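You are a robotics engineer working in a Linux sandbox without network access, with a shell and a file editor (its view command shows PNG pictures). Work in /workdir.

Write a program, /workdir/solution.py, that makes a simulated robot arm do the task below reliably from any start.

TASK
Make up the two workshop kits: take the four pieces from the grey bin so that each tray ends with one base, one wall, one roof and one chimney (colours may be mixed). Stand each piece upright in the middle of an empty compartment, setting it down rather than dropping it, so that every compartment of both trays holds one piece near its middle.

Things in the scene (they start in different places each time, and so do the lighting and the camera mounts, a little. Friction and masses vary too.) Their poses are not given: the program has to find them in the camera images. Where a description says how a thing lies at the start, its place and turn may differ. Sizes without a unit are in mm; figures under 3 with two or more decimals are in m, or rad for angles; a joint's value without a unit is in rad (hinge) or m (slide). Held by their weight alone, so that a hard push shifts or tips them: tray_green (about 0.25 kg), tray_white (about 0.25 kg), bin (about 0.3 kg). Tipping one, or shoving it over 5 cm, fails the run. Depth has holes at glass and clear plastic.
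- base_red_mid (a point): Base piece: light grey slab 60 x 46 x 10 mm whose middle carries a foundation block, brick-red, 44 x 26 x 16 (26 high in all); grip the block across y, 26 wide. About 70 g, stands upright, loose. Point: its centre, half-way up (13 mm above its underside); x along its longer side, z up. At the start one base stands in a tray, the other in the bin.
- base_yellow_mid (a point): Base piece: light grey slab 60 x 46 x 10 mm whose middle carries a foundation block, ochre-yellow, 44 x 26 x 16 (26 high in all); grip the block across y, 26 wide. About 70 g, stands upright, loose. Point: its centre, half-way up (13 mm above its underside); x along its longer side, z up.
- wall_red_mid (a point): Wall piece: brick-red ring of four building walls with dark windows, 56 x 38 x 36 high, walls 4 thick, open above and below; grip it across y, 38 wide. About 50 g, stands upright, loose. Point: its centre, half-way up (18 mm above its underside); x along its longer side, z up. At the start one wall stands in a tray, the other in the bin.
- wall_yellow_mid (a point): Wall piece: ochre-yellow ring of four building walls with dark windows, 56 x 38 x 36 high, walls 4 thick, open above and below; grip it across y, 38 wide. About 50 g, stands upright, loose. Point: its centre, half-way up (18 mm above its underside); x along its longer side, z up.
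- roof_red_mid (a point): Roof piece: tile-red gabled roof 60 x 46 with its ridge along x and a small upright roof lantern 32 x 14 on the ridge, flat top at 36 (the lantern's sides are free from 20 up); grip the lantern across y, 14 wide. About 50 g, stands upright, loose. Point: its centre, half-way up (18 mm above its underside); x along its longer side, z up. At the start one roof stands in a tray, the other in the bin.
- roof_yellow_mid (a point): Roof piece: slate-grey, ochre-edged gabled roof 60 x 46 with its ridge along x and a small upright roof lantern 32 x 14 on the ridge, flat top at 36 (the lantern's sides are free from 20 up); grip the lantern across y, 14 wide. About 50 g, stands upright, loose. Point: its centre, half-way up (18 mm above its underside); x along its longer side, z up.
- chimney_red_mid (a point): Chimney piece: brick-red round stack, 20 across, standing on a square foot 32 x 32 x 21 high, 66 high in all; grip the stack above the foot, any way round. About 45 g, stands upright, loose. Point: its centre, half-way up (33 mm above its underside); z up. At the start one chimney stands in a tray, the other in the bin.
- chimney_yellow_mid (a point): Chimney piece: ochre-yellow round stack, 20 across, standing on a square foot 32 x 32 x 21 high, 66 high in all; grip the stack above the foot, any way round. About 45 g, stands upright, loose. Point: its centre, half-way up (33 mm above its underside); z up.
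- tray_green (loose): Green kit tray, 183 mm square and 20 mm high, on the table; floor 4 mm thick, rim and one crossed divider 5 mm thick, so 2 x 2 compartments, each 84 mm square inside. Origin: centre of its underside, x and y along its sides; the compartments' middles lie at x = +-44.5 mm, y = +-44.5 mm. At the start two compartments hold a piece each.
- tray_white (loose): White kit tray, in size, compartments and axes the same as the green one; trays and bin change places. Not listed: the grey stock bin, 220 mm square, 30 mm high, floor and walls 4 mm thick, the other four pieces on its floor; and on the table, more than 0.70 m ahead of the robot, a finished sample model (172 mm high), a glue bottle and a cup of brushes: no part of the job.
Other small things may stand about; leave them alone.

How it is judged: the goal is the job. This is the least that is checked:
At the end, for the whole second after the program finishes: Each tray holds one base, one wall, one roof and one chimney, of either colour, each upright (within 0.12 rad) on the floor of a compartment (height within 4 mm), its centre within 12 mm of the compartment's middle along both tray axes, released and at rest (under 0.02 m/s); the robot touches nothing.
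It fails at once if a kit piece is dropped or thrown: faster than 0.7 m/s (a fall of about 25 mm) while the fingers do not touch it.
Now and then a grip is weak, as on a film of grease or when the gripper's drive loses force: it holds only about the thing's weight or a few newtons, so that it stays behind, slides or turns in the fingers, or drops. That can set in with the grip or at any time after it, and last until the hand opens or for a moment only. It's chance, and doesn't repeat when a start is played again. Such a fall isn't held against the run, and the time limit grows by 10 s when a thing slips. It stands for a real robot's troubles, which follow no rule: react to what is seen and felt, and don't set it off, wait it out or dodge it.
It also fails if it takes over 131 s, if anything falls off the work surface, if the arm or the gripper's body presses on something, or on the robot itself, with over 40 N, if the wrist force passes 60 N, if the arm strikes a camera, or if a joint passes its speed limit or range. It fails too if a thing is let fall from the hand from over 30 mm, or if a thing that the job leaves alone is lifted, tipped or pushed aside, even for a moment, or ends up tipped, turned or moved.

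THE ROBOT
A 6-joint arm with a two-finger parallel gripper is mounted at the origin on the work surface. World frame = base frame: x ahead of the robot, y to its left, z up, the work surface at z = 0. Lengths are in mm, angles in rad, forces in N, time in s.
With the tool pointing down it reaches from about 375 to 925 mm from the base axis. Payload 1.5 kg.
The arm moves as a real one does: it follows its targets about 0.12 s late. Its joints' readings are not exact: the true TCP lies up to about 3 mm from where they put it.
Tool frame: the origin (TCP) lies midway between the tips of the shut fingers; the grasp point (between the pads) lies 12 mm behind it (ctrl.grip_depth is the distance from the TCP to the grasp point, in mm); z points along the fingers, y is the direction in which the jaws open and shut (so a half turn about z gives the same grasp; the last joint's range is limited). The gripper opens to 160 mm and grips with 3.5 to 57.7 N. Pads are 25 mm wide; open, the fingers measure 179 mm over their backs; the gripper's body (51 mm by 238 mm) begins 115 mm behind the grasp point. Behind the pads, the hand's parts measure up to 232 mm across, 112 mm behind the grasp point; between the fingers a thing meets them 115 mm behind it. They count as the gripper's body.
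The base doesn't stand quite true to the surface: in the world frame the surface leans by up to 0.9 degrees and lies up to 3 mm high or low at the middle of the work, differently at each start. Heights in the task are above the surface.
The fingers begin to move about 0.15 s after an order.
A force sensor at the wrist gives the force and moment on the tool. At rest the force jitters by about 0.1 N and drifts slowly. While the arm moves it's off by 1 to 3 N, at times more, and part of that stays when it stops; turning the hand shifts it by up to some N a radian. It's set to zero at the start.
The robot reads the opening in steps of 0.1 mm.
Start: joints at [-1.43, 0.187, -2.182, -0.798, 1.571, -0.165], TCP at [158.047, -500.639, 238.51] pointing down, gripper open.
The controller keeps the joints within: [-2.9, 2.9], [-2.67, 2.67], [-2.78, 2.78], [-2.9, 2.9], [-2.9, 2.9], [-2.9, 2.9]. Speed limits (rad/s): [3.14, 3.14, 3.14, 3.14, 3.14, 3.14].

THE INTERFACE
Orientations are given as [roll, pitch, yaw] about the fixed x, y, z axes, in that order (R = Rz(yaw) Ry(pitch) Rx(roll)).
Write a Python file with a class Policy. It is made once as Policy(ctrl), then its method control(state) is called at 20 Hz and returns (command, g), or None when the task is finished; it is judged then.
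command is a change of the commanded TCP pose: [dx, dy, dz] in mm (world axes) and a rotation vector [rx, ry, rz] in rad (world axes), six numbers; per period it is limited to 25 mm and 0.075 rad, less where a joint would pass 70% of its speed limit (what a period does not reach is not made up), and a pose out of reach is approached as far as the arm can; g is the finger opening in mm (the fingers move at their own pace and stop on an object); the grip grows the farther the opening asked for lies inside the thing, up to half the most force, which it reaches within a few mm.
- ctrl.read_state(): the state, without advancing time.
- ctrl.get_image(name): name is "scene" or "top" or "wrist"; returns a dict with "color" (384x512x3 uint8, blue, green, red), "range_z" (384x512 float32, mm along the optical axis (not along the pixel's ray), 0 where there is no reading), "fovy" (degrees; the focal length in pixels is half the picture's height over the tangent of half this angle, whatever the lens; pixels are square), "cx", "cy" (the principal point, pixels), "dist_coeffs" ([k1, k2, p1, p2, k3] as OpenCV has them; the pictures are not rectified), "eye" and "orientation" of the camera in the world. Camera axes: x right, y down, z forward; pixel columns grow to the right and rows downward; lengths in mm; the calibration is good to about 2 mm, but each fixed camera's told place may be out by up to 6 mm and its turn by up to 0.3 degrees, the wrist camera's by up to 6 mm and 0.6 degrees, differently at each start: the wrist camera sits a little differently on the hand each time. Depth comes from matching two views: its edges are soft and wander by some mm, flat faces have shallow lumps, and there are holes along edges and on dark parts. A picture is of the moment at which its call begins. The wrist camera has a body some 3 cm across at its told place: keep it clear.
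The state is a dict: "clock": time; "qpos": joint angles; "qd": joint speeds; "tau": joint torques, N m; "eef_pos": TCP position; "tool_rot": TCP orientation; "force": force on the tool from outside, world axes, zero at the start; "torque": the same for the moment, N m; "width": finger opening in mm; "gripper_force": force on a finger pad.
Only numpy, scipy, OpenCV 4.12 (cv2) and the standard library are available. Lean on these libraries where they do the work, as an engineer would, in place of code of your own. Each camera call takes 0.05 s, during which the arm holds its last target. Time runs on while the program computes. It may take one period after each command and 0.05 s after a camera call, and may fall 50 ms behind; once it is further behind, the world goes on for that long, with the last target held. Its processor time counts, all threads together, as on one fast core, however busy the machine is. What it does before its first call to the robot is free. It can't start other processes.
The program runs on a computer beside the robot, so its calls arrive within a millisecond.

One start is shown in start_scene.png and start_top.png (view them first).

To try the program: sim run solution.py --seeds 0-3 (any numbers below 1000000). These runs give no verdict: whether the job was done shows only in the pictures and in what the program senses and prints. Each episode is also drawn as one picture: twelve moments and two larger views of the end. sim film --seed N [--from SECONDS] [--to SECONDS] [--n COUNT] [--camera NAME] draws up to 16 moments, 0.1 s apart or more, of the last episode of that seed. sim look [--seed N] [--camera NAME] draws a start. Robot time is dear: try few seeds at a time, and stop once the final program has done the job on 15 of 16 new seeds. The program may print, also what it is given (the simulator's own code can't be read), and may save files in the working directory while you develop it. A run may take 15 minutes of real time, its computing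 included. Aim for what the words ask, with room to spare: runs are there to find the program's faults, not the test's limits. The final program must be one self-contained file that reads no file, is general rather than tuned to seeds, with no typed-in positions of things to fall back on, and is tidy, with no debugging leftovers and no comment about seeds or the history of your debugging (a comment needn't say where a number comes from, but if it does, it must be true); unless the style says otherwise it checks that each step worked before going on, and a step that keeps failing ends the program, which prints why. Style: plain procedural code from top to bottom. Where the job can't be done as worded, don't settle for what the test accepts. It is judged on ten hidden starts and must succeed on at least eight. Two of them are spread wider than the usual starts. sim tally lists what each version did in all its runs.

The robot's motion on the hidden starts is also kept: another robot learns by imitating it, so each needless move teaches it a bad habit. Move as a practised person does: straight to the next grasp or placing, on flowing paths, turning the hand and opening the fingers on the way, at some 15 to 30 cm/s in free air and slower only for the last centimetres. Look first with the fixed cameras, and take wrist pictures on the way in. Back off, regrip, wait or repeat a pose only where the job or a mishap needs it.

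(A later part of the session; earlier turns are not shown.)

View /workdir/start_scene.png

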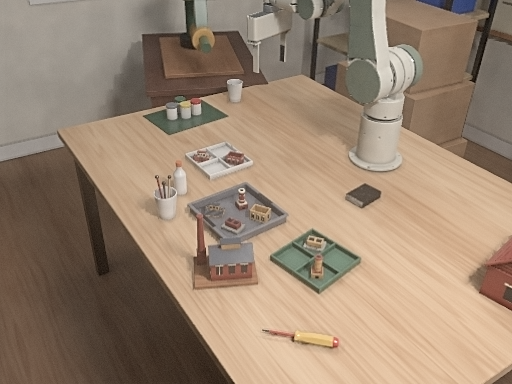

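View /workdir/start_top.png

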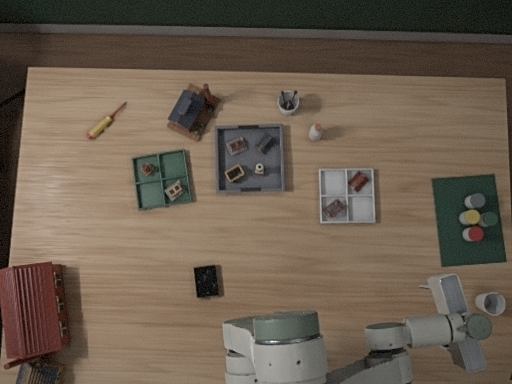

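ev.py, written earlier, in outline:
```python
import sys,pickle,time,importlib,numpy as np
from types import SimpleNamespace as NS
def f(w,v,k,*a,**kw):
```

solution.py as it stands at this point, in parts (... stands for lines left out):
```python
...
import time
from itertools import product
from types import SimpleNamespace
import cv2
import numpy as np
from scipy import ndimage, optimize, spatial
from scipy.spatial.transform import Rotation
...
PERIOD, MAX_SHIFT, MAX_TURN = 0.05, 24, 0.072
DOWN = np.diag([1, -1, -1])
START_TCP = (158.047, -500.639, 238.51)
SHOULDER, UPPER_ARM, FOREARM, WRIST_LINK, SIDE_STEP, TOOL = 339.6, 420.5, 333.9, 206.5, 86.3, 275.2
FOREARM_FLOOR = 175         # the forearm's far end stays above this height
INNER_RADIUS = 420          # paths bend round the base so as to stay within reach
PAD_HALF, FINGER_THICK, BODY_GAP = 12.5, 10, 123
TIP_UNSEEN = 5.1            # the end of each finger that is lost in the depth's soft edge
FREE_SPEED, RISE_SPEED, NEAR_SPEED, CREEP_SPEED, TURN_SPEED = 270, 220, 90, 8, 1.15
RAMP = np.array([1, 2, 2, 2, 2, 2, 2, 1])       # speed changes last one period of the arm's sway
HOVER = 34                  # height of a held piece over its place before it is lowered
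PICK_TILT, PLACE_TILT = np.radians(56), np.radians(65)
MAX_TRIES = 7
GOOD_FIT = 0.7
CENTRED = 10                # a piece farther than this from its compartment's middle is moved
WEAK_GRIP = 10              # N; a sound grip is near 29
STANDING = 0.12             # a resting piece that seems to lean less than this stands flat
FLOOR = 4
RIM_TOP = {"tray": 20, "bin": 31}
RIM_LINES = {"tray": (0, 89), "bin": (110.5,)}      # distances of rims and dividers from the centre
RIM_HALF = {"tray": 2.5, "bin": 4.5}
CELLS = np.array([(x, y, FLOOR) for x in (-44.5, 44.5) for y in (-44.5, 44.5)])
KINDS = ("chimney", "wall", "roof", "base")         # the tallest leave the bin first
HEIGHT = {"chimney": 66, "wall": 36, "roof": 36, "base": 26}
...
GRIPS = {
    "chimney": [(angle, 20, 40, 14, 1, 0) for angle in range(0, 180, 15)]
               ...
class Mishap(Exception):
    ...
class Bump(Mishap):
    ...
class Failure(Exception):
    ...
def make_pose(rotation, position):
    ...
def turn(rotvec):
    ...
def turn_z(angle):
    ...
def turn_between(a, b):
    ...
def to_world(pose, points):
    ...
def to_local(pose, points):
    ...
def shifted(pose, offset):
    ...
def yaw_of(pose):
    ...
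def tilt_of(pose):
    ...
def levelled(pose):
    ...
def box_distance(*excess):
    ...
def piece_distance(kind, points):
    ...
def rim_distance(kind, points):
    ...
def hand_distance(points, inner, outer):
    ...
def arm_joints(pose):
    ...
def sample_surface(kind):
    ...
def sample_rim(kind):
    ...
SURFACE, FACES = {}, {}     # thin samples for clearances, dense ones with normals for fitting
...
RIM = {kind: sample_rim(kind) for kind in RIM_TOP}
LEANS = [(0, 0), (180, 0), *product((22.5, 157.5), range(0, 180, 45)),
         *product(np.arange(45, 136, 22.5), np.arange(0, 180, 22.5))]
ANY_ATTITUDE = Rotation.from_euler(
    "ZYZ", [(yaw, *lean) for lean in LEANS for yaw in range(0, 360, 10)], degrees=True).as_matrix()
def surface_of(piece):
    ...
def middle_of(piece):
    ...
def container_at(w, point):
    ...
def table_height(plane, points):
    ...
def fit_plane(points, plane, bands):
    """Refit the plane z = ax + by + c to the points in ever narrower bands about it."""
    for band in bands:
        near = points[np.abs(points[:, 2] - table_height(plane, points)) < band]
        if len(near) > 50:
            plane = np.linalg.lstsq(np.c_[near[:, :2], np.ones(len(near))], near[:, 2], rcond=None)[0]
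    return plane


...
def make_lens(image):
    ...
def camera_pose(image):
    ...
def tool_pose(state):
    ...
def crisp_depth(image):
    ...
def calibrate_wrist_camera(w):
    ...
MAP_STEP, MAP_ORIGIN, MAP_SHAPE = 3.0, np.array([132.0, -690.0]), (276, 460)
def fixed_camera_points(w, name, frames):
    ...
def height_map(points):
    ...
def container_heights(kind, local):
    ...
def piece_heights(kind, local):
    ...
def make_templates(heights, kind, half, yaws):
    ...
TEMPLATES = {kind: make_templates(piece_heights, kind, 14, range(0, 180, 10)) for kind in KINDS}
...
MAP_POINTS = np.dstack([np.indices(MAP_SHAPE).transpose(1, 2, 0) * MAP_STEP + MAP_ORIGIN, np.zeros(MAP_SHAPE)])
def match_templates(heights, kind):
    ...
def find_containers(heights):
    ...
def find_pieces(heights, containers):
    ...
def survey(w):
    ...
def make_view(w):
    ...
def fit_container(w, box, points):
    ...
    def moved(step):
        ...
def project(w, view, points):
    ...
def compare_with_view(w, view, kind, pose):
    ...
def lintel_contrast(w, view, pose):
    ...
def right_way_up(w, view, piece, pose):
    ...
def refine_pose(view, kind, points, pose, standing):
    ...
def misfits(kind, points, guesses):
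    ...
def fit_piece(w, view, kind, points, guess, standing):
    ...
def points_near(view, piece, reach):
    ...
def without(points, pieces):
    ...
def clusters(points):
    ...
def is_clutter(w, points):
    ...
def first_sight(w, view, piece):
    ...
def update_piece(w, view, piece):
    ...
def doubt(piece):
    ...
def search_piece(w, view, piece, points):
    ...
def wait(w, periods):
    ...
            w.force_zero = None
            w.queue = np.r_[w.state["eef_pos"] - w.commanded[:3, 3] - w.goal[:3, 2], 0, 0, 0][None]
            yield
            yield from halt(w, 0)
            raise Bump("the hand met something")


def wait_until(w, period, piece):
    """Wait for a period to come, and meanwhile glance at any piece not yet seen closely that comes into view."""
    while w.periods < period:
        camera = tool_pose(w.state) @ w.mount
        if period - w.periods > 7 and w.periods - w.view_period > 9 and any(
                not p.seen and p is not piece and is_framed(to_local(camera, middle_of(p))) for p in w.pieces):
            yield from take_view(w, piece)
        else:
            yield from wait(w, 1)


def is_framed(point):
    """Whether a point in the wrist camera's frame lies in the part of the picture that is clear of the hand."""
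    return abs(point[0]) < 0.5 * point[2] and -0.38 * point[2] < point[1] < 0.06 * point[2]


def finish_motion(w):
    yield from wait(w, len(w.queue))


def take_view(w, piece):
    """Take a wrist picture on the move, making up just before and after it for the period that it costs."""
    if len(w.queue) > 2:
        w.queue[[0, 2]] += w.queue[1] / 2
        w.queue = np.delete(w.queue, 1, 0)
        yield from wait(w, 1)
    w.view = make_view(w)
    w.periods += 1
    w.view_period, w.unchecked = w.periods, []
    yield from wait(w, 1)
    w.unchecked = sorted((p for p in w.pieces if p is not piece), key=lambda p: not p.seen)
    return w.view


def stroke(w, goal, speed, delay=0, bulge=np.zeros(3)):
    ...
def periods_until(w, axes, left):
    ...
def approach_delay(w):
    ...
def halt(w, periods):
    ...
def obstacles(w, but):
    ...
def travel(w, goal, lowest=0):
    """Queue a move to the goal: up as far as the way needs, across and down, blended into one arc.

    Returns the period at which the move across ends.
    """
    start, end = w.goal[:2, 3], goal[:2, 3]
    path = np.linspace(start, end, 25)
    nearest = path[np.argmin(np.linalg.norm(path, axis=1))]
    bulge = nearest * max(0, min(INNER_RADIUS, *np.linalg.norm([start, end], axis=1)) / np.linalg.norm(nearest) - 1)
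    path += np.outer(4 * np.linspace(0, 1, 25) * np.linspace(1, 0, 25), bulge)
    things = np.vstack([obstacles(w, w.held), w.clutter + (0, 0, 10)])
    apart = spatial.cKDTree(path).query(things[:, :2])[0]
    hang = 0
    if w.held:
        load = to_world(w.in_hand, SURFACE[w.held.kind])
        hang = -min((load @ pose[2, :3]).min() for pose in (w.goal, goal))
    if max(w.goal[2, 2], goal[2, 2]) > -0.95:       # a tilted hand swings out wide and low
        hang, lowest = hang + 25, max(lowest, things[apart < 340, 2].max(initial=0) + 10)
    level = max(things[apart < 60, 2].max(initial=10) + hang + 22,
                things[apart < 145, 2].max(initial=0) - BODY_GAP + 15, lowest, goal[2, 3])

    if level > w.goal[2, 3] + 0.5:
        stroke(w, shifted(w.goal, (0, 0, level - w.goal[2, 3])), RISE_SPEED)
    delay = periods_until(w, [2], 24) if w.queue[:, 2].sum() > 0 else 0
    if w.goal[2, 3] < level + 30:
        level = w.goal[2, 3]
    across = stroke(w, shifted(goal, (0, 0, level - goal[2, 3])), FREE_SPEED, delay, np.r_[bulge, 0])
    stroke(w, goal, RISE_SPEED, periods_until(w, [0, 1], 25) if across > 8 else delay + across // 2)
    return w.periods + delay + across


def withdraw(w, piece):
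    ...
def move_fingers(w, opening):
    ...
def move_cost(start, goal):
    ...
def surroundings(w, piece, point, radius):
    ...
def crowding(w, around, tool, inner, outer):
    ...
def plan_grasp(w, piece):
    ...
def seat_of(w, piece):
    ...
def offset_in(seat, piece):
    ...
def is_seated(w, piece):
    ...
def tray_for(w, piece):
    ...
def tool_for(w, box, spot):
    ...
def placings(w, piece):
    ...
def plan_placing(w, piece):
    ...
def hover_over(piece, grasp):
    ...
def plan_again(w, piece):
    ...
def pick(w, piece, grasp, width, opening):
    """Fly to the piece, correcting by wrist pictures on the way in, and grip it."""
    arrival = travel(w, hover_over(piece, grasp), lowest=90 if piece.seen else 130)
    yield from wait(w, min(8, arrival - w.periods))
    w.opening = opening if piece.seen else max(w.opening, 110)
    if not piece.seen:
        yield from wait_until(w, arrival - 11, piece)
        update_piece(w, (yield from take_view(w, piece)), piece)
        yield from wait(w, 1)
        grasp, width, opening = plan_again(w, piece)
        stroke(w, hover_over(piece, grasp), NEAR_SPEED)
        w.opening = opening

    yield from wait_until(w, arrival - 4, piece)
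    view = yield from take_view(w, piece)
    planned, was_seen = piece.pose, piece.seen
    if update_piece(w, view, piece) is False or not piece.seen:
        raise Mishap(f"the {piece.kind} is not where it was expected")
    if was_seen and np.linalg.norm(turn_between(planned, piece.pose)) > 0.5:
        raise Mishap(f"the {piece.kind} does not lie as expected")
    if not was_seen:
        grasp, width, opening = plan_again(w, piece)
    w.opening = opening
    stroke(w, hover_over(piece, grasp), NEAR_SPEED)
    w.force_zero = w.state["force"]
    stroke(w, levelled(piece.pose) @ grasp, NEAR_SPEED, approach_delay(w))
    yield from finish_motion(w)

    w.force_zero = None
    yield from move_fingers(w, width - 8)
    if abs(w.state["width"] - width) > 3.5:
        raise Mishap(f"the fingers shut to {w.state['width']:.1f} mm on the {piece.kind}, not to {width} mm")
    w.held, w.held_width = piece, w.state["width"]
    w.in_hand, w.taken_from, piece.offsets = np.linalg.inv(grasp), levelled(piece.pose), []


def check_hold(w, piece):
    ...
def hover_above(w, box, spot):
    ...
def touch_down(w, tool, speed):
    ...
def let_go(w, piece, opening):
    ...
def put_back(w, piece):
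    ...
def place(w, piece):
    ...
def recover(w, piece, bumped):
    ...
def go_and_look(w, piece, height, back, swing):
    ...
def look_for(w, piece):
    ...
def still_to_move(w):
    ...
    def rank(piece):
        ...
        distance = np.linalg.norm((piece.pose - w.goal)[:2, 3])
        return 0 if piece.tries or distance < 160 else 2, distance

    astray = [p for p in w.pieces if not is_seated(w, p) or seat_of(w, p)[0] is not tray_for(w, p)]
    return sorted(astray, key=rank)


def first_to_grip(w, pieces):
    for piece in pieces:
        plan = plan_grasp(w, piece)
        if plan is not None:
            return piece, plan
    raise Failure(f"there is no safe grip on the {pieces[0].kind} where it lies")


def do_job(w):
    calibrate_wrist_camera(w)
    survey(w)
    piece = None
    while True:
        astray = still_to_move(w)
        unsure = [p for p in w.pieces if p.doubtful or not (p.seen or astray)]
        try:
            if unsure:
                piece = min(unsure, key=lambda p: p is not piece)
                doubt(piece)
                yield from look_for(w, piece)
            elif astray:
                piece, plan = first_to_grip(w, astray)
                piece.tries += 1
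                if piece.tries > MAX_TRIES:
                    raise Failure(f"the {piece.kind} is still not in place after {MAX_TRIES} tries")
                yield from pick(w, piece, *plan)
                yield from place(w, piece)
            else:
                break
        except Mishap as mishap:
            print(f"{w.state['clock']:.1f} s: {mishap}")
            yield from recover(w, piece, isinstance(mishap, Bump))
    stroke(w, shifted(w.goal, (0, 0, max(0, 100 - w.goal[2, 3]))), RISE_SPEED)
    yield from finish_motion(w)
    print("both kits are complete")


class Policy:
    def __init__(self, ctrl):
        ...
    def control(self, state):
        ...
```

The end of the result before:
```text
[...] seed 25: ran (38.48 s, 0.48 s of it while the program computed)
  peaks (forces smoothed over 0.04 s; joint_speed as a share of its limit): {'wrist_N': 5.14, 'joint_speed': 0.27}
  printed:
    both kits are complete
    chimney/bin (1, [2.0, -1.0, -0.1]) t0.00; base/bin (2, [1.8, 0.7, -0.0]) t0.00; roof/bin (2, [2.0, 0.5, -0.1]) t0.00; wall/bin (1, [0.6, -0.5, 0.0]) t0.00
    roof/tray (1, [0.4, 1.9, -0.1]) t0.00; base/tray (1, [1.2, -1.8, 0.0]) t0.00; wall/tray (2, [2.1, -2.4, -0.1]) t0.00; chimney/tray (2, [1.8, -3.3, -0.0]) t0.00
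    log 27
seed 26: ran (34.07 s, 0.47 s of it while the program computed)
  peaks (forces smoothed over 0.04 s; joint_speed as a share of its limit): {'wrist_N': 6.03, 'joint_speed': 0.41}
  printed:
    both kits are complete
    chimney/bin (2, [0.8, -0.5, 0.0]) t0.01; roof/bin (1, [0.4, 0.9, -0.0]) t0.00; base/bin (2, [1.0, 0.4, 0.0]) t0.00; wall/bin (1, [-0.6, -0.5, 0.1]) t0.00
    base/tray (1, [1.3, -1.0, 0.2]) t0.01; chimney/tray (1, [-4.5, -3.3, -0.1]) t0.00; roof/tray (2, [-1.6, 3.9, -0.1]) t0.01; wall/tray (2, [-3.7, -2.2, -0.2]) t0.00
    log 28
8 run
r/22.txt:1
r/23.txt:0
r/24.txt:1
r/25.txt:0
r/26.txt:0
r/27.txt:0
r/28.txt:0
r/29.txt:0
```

```bash
cd /workdir; for k in 22 24; do grep -v -e " q=\(0.9\|1\).*yaw" r/$k.txt | grep -v -e move_f -e touch| cut -c1-110 | tr '\n' ';'; echo; echo; done
cat > pl.py <<'E'
import pickle,sys,numpy as np,cv2
T=[]
for k in sys.argv[1:]:
    L,I=pickle.load(open(f'r/{k}.pkl','rb'));t=np.array([s['clock'] for s,*_ in L]);p=np.array([s['eef_pos'] for s,*_ in L]);v=np.linalg.norm(np.gradient(p,t,axis=0),axis=1);y=np.unwrap([s['tool_rot'][2] for s,*_ in L]);wd=np.array([s['width'] for s,*_ in L])
    J=np.full((400,1900,3),255,np.uint8)
    def P(a,b,c): cv2.polylines(J,[np.c_[a,b].astype(np.int32)],False,c,1,cv2.LINE_AA)
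    P(280-p[:,1]*.5,400-p[:,0]*.35-100+40,(0,0,0));P(280-p[:,1]*.5,390-p[:,2]*.5,(200,0,0))
    x=570+t*33;P(x,390-v*.6,(0,0,200));P(x,390-p[:,2]*.6,(200,0,0));P(x,100-y*30,(0,150,0));P(x,200-wd*.4,(150,0,150))
    T.append(J)
cv2.imwrite('a.png',np.vstack(T))
E
python3 pl.py 22 23 24 29
```

View /workdir/a.png

```text
0.00 pick ['chimney'];2.17 view 0 [True, False, False];2.52 view 1 [True, False, False];      fit roof n=453 q=0.02 [ 496.88 -177.86    2.05] yaw 1.22 tilt 0.00 d=[-1.55 -0.97  0.1 ];4.07 place ['chimney'];4.87 view 2 [True, False, False];5.67 view 3 [True, True, False];6.62 view 4 [True, True, True];      fit roof n=819 q=0.03 [574.91 297.69   0.84] yaw 1.29 tilt 0.00 d=[ 3.47 -0.93  1.3 ];8.12 view 5 [True, True, True];8.22 pick ['wall'];10.42 view 6 [True, True, True];11.72 place ['wall'];13.07 view 7 [True, True, True];14.57 view 8 [True, True, True];14.67 pick ['roof'];16.37 view 9 [True, True, True];17.57 place ['roof'];19.52 view 10 [True, True, True];20.97 view 11 [True, True, True];21.07 pick ['base'];22.67 view 12 [True, True, True];23.97 place ['base'];26.77 view 13 [True, True, True];28.52 view 14 [True, True, True];28.62 look_for ['roof'];29.97 view 15 [True, True, True];

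0.00 pick ['chimney'];1.79 view 0 [True, False, False];      fit roof n=268 q=0.01 [ 375.03 -271.82    9.98] yaw 2.38 tilt 0.00 d=[-1.42 -0.6   1.41];2.19 view 1 [True, False, False];2.54 view 2 [True, False, False];4.09 place ['chimney'];5.39 view 3 [True, False, True];6.49 view 4 [True, True, True];7.99 view 5 [True, True, True];8.09 pick ['wall'];10.79 view 6 [True, True, True];12.09 place ['wall'];13.89 view 7 [True, True, True];      fit wall n=1358 q=0.01 [611.84 117.18   2.53] yaw 2.41 tilt 0.00 d=[-1.77  1.36 -0.6 ];15.29 view 8 [True, True, True];15.39 pick ['roof'];16.99 view 9 [True, True, True];18.19 place ['roof'];21.29 view 10 [True, True, True];22.99 view 11 [True, True, True];23.09 pick ['base'];25.74 view 12 [True, True, True];26.99 place ['base'];28.69 view 13 [True, True, True];30.39 view 14 [True, True, True];30.49 look_for ['wall'];32.69 view 15 [True, True, True];
```

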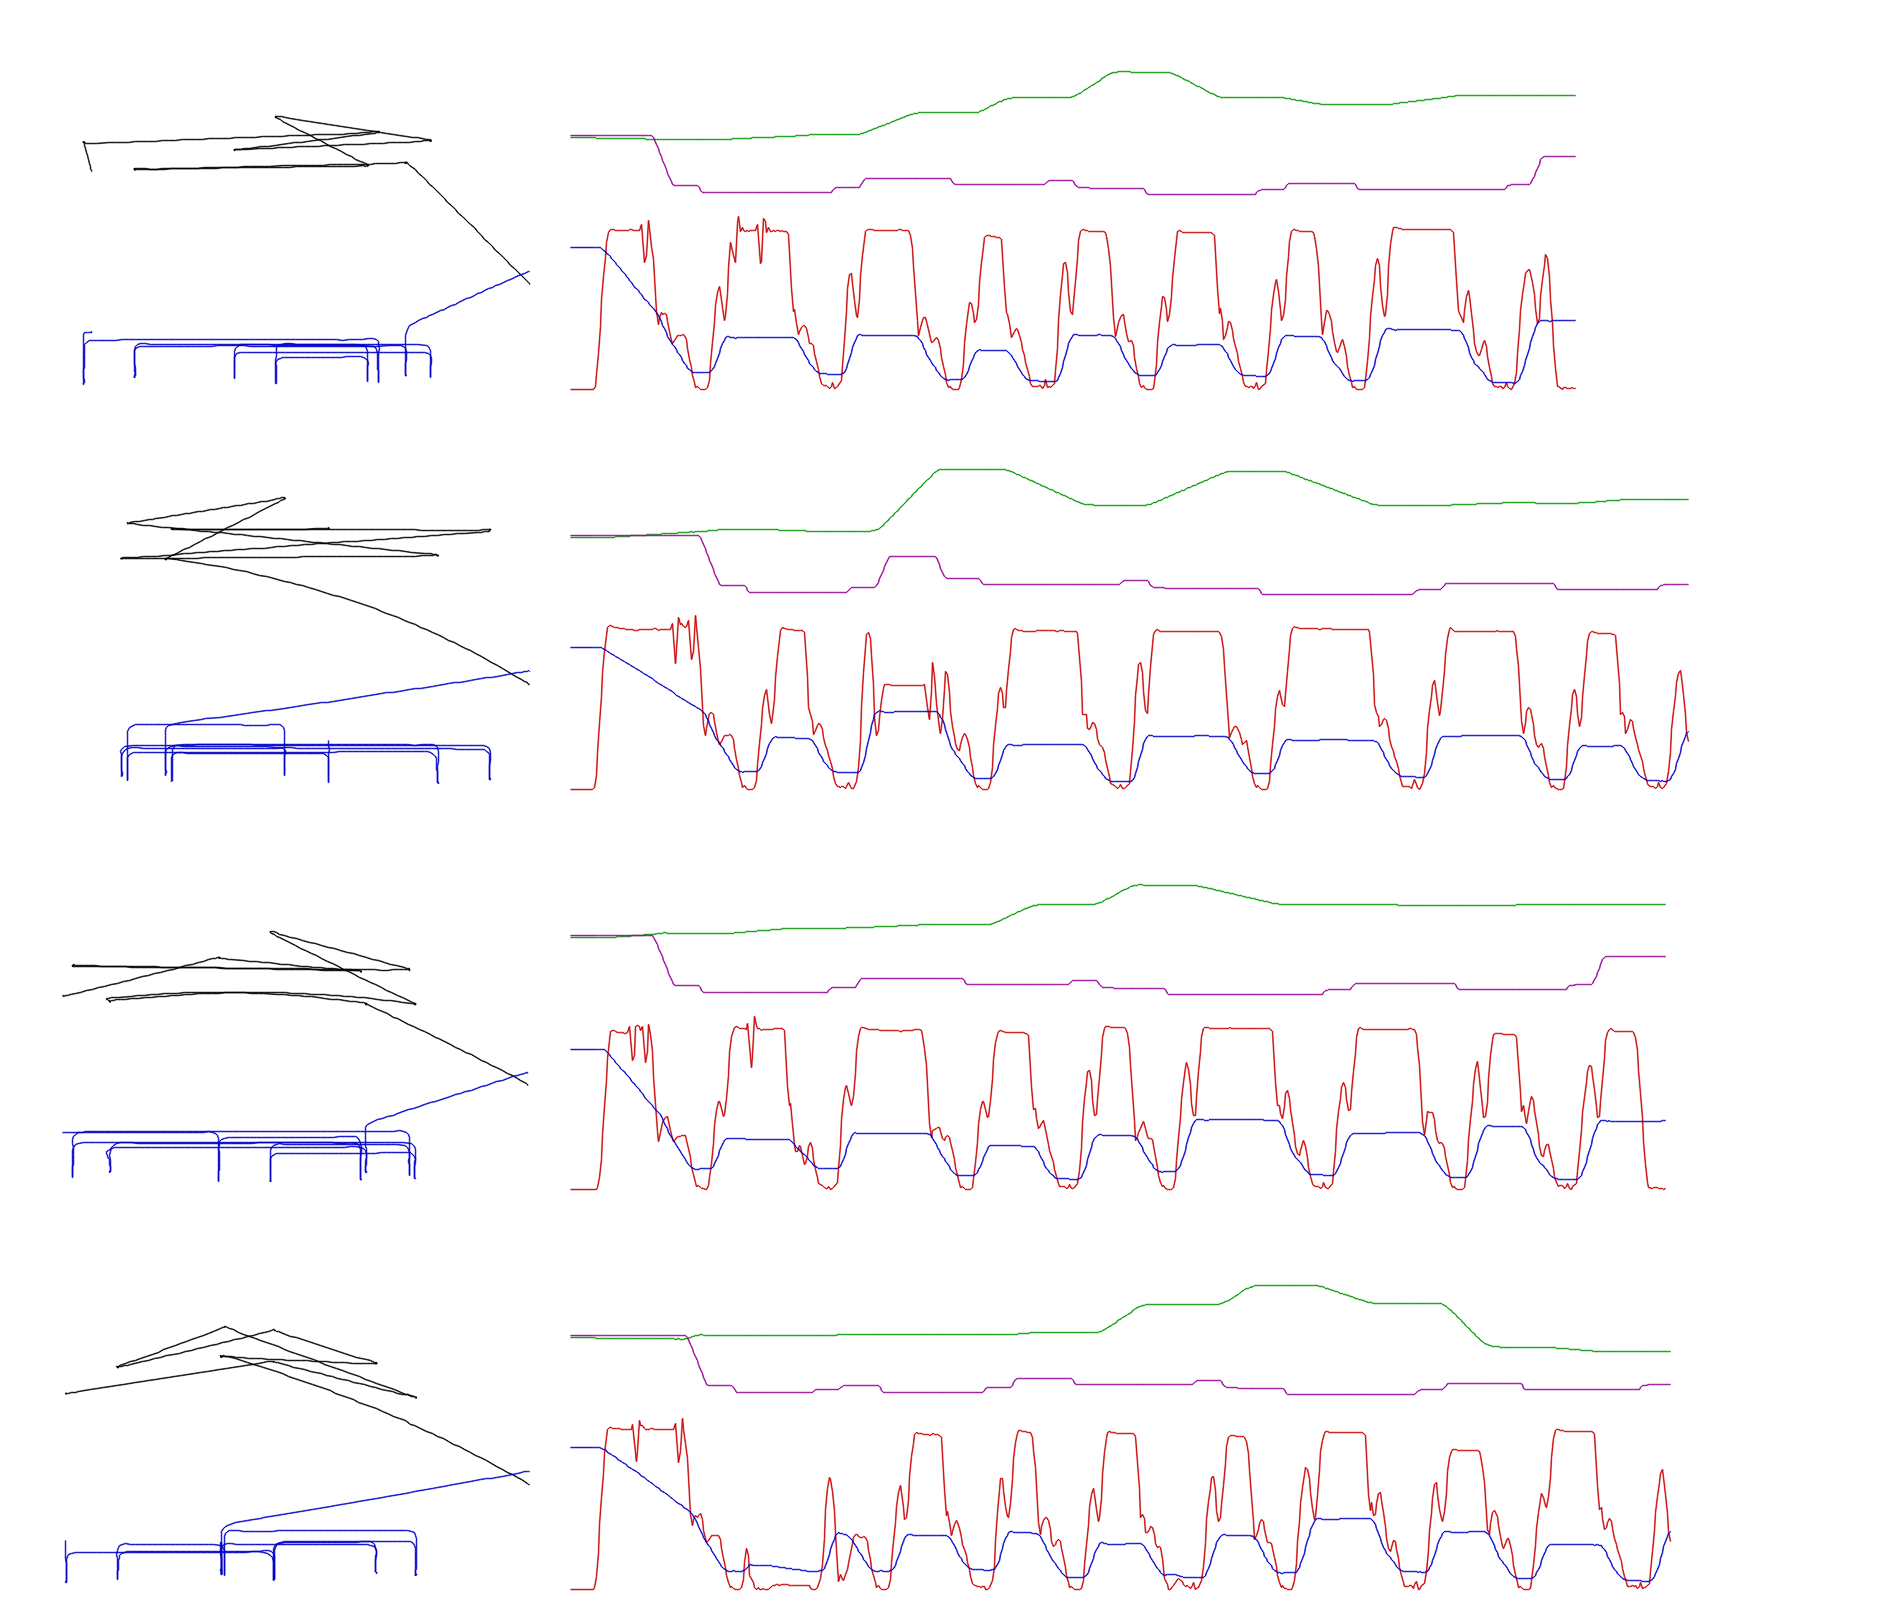

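```bash
cd /workdir; cat > o10.py <<'E'
import sys;sys.argv=['','solution']
from ev import *
R=[];sw=0
for k in list(range(2,12))+list(range(13,30)):
    I=pickle.load(open(f'r/{k}.pkl','rb'))[1];a=NS(containers=I[0]['containers'])
    for j,p in enumerate(I[0]['pieces']):
        sw+=p.kind!=I[-1]['pieces'][j].kind
        se=S.seat_of(a,p)
        if j<4: continue
        for sn in I:
            q=sn['pieces'][j]
            if q.seen: R.append((np.abs(S.offset_in(se,p)[:2]).max(),np.abs(S.offset_in(S.seat_of(NS(containers=sn['containers']),q),q)[:2]).max(),k,p.kind));break
print(len(R),'kind swaps',sw);R.sort(key=lambda r:-r[1]);print([(round(float(a),1),round(float(b),1),k,n) for a,b,k,n in R[:22]]);d=np.array([b-a for a,b,*_ in R]);print(d.mean(),d.std(),d.max(),np.mean([a<5 for a,*_ in R]))
E
python3 o10.py
```

```text
97 kind swaps 2
[(14.7, 18.3, 2, 'base'), (14.7, 16.7, 10, 'base'), (13.8, 14.9, 16, 'wall'), (16.3, 13.4, 25, 'base'), (13.5, 13.4, 20, 'wall'), (10.4, 10.8, 5, 'wall'), (10.1, 9.1, 27, 'base'), (9.9, 8.6, 29, 'chimney'), (8.5, 8.2, 23, 'wall'), (7.5, 7.4, 4, 'wall'), (8.9, 7.1, 6, 'roof'), (5.4, 6.2, 2, 'roof'), (6.0, 6.0, 7, 'wall'), (6.8, 5.9, 8, 'wall'), (5.4, 5.9, 10, 'roof'), (5.4, 5.8, 21, 'wall'), (4.1, 5.8, 20, 'roof'), (7.4, 5.8, 28, 'roof'), (8.6, 5.5, 9, 'chimney'), (5.8, 5.2, 19, 'roof'), (5.7, 5.2, 16, 'roof'), (3.5, 5.1, 25, 'wall')]
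-0.41491816368629364 1.6298235333540252 3.5988386298132937 0.6185567010309279
```

```bash
cd /workdir; cp solution.py v2.py; cat edh.py - > ed12.py <<'E'
rep("    for band in bands:\n","    plane = plane + (0, 0, np.median(points[:, 2] - table_height(plane, points)))\n    for band in bands:\n")
between("def wait_until","def finish_motion",'''def worth_a_glance(w, busy):
    """Whether a piece not yet seen closely is now in the wrist camera's picture and clear of the hand."""
    now = SimpleNamespace(**{**vars(w.view), "camera": tool_pose(w.state) @ w.mount})
    return any(not p.seen and p is not busy and project(w, now, surface_of(p)[::20])[1].mean() > 0.85
               for p in w.pieces)


def wait_until(w, period, piece):
    """Wait for a period to come, and meanwhile glance at the pieces that pass by."""
    while w.periods < period:
        if period - w.periods > 5 and w.periods - w.view_period > 9 and worth_a_glance(w, piece):
            yield from take_view(w, piece)
        else:
            yield from wait(w, 1)


''')
rep("    survey(w)\n    piece = None","    survey(w)\n    w.view = make_view(w)\n    piece = None")
rep("p.doubtful or not (p.seen or astray)]","p.doubtful or (not astray and needs_closer_look(w, p))]")
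rep("def first_to_grip",'''def needs_closer_look(w, piece):
    """Whether a piece that only the top camera has seen may be off-centre, or a base taken for a roof."""
    if piece.seen:
        return False
    look_alikes = [p for p in w.pieces if not p.seen and {p.kind, piece.kind} == {"base", "roof"}]
    return (np.abs(offset_in(seat_of(w, piece), piece)[:2]).max() > CENTRED - 3
            or any(p.home is not piece.home for p in look_alikes))


def first_to_grip''')
between("    delay = periods_until(w, [2], 24)","    return w.periods + delay",'''    top_at_start, top_at_end = (things[np.linalg.norm(things[:, :2] - p, axis=1) < 130, 2].max(initial=10) + hang
                                for p in (start, end))
    delay = periods_until(w, [2], max(24, level - top_at_start)) if w.queue[:, 2].sum() > 0 else 0
    if w.goal[2, 3] < level + 30:
        level = w.goal[2, 3]
    across = stroke(w, shifted(goal, (0, 0, level - goal[2, 3])), FREE_SPEED, delay, np.r_[bulge, 0])
    sink_from = 60 if goal[2, 3] > top_at_end + 8 else 28
    stroke(w, goal, RISE_SPEED, max(periods_until(w, [0, 1], sink_from), delay + across // 2))
''')
rep("    if max(w.goal[2, 2], goal[2, 2]) > -0.95:       # a tilted hand swings out wide and low\n","    tilted = max(w.goal[2, 2], goal[2, 2]) > -0.95\n    if tilted:      # a tilted hand swings out wide and low\n")
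rep('''    top_at_start, top_at_end = (things[np.linalg.norm(things[:, :2] - p, axis=1) < 130, 2].max(initial=10) + hang
                                for p in (start, end))''','''    top_at_start, top_at_end = (
        things[np.linalg.norm(things[:, :2] - p, axis=1) < (340 if tilted else 130), 2].max(initial=10) + hang
        for p in (start, end))''')
rep("    yield from wait(w, min(8, arrival - w.periods))\n","    yield from wait(w, min(8, arrival - w.periods))      # the fingers first get clear of the last piece\n")
open('solution.py','w').write(s)
E
python3 ed12.py; cat solution.py dbg_tail.py > dbg.py; sim run dbg.py --seeds 21,22,27,28 | grep -v drawn | cut -c1-200; grep -c look_for r/3[0-3].txt; grep -c view r/3[0-3].txt; python3 pl.py 30 31 32 33
```

View /workdir/a.png

```text
seed 21: ran (32.06 s, 0.26 s of it while the program computed)
  peaks (forces smoothed over 0.04 s; joint_speed as a share of its limit): {'wrist_N': 5.28, 'joint_speed': 0.33}
  printed:
    both kits are complete
    chimney/bin (1, [0.6, -0.2, 0.0]) t0.00; roof/bin (1, [1.1, -0.1, -0.1]) t0.00; base/bin (2, [0.6, 0.0, 0.0]) t0.00; wall/bin (2, [1.4, -0.1, 0.2]) t0.00
    wall/tray? (1, [0.0, 6.2, -0.0]) t0.02; base/tray (1, [1.1, -0.8, 0.1]) t0.00; chimney/tray (2, [-3.6, 4.8, 0.0]) t0.00; roof/tray (2, [-3.2, 3.3, -0.2]) t0.00
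    log 30
seed 22: ran (30.13 s, 0.23 s of it while the program computed)
  peaks (forces smoothed over 0.04 s; joint_speed as a share of its limit): {'wrist_N': 6.17, 'joint_speed': 0.36}
  printed:
    both kits are complete
    chimney/bin (2, [1.6, 0.3, 0.3]) t0.00; roof/bin (1, [1.0, -0.4, -0.1]) t0.00; base/bin (2, [1.0, 0.4, 0.1]) t0.00; wall/bin (1, [1.1, -1.9, 0.1]) t0.00
    base/tray (1, [-3.9, -0.2, 0.1]) t0.00; chimney/tray (1, [-3.0, -2.3, -0.1]) t0.00; roof/tray? (2, [3.5, -4.0, 0.0]) t0.01; wall/tray (2, [-3.8, -4.6, -0.1]) t0.00
    log 31
seed 27: ran (29.44 s, 0.34 s of it while the program computed)
  peaks (forces smoothed over 0.04 s; joint_speed as a share of its limit): {'wrist_N': 6.2, 'joint_speed': 0.23}
  printed:
    both kits are complete
    chimney/bin (2, [0.4, -1.7, -0.1]) t0.00; roof/bin (1, [1.5, -0.5, -0.2]) t0.00; base/bin (2, [0.6, -0.2, 0.1]) t0.00; wall/bin (1, [2.0, -0.5, -0.2]) t0.00
    chimney/tray (1, [0.2, -3.5, -0.1]) t0.00; base/tray (1, [4.4, -3.9, -0.1]) t0.00; wall/tray (2, [-2.7, 2.4, 0.0]) t0.00; roof/tray (2, [3.9, -1.7, -0.2]) t0.00
    log 33
seed 28: ran (33.5 s, 0.35 s of it while the program computed)
  peaks (forces smoothed over 0.04 s; joint_speed as a share of its limit): {'wrist_N': 7.09, 'joint_speed': 0.44}
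  printed:
    both kits are complete
    chimney/bin (2, [2.0, -0.3, -0.0]) t0.00; roof/bin (1, [2.3, -1.0, -0.1]) t0.00; base/bin (1, [1.6, -0.2, 0.1]) t0.00; wall/bin (2, [1.5, -0.6, -0.1]) t0.00
    chimney/tray (1, [2.7, 2.3, -0.1]) t0.00; wall/tray (1, [-2.6, -5.1, 0.0]) t0.00; roof/tray (2, [1.6, 0.8, -0.1]) t0.00; base/tray (2, [-2.0, -2.6, -0.0]) t0.00
    log 32
4 run
r/30.txt:0
r/31.txt:0
r/32.txt:0
r/33.txt:0
r/30.txt:17
r/31.txt:17
r/32.txt:18
r/33.txt:19
```

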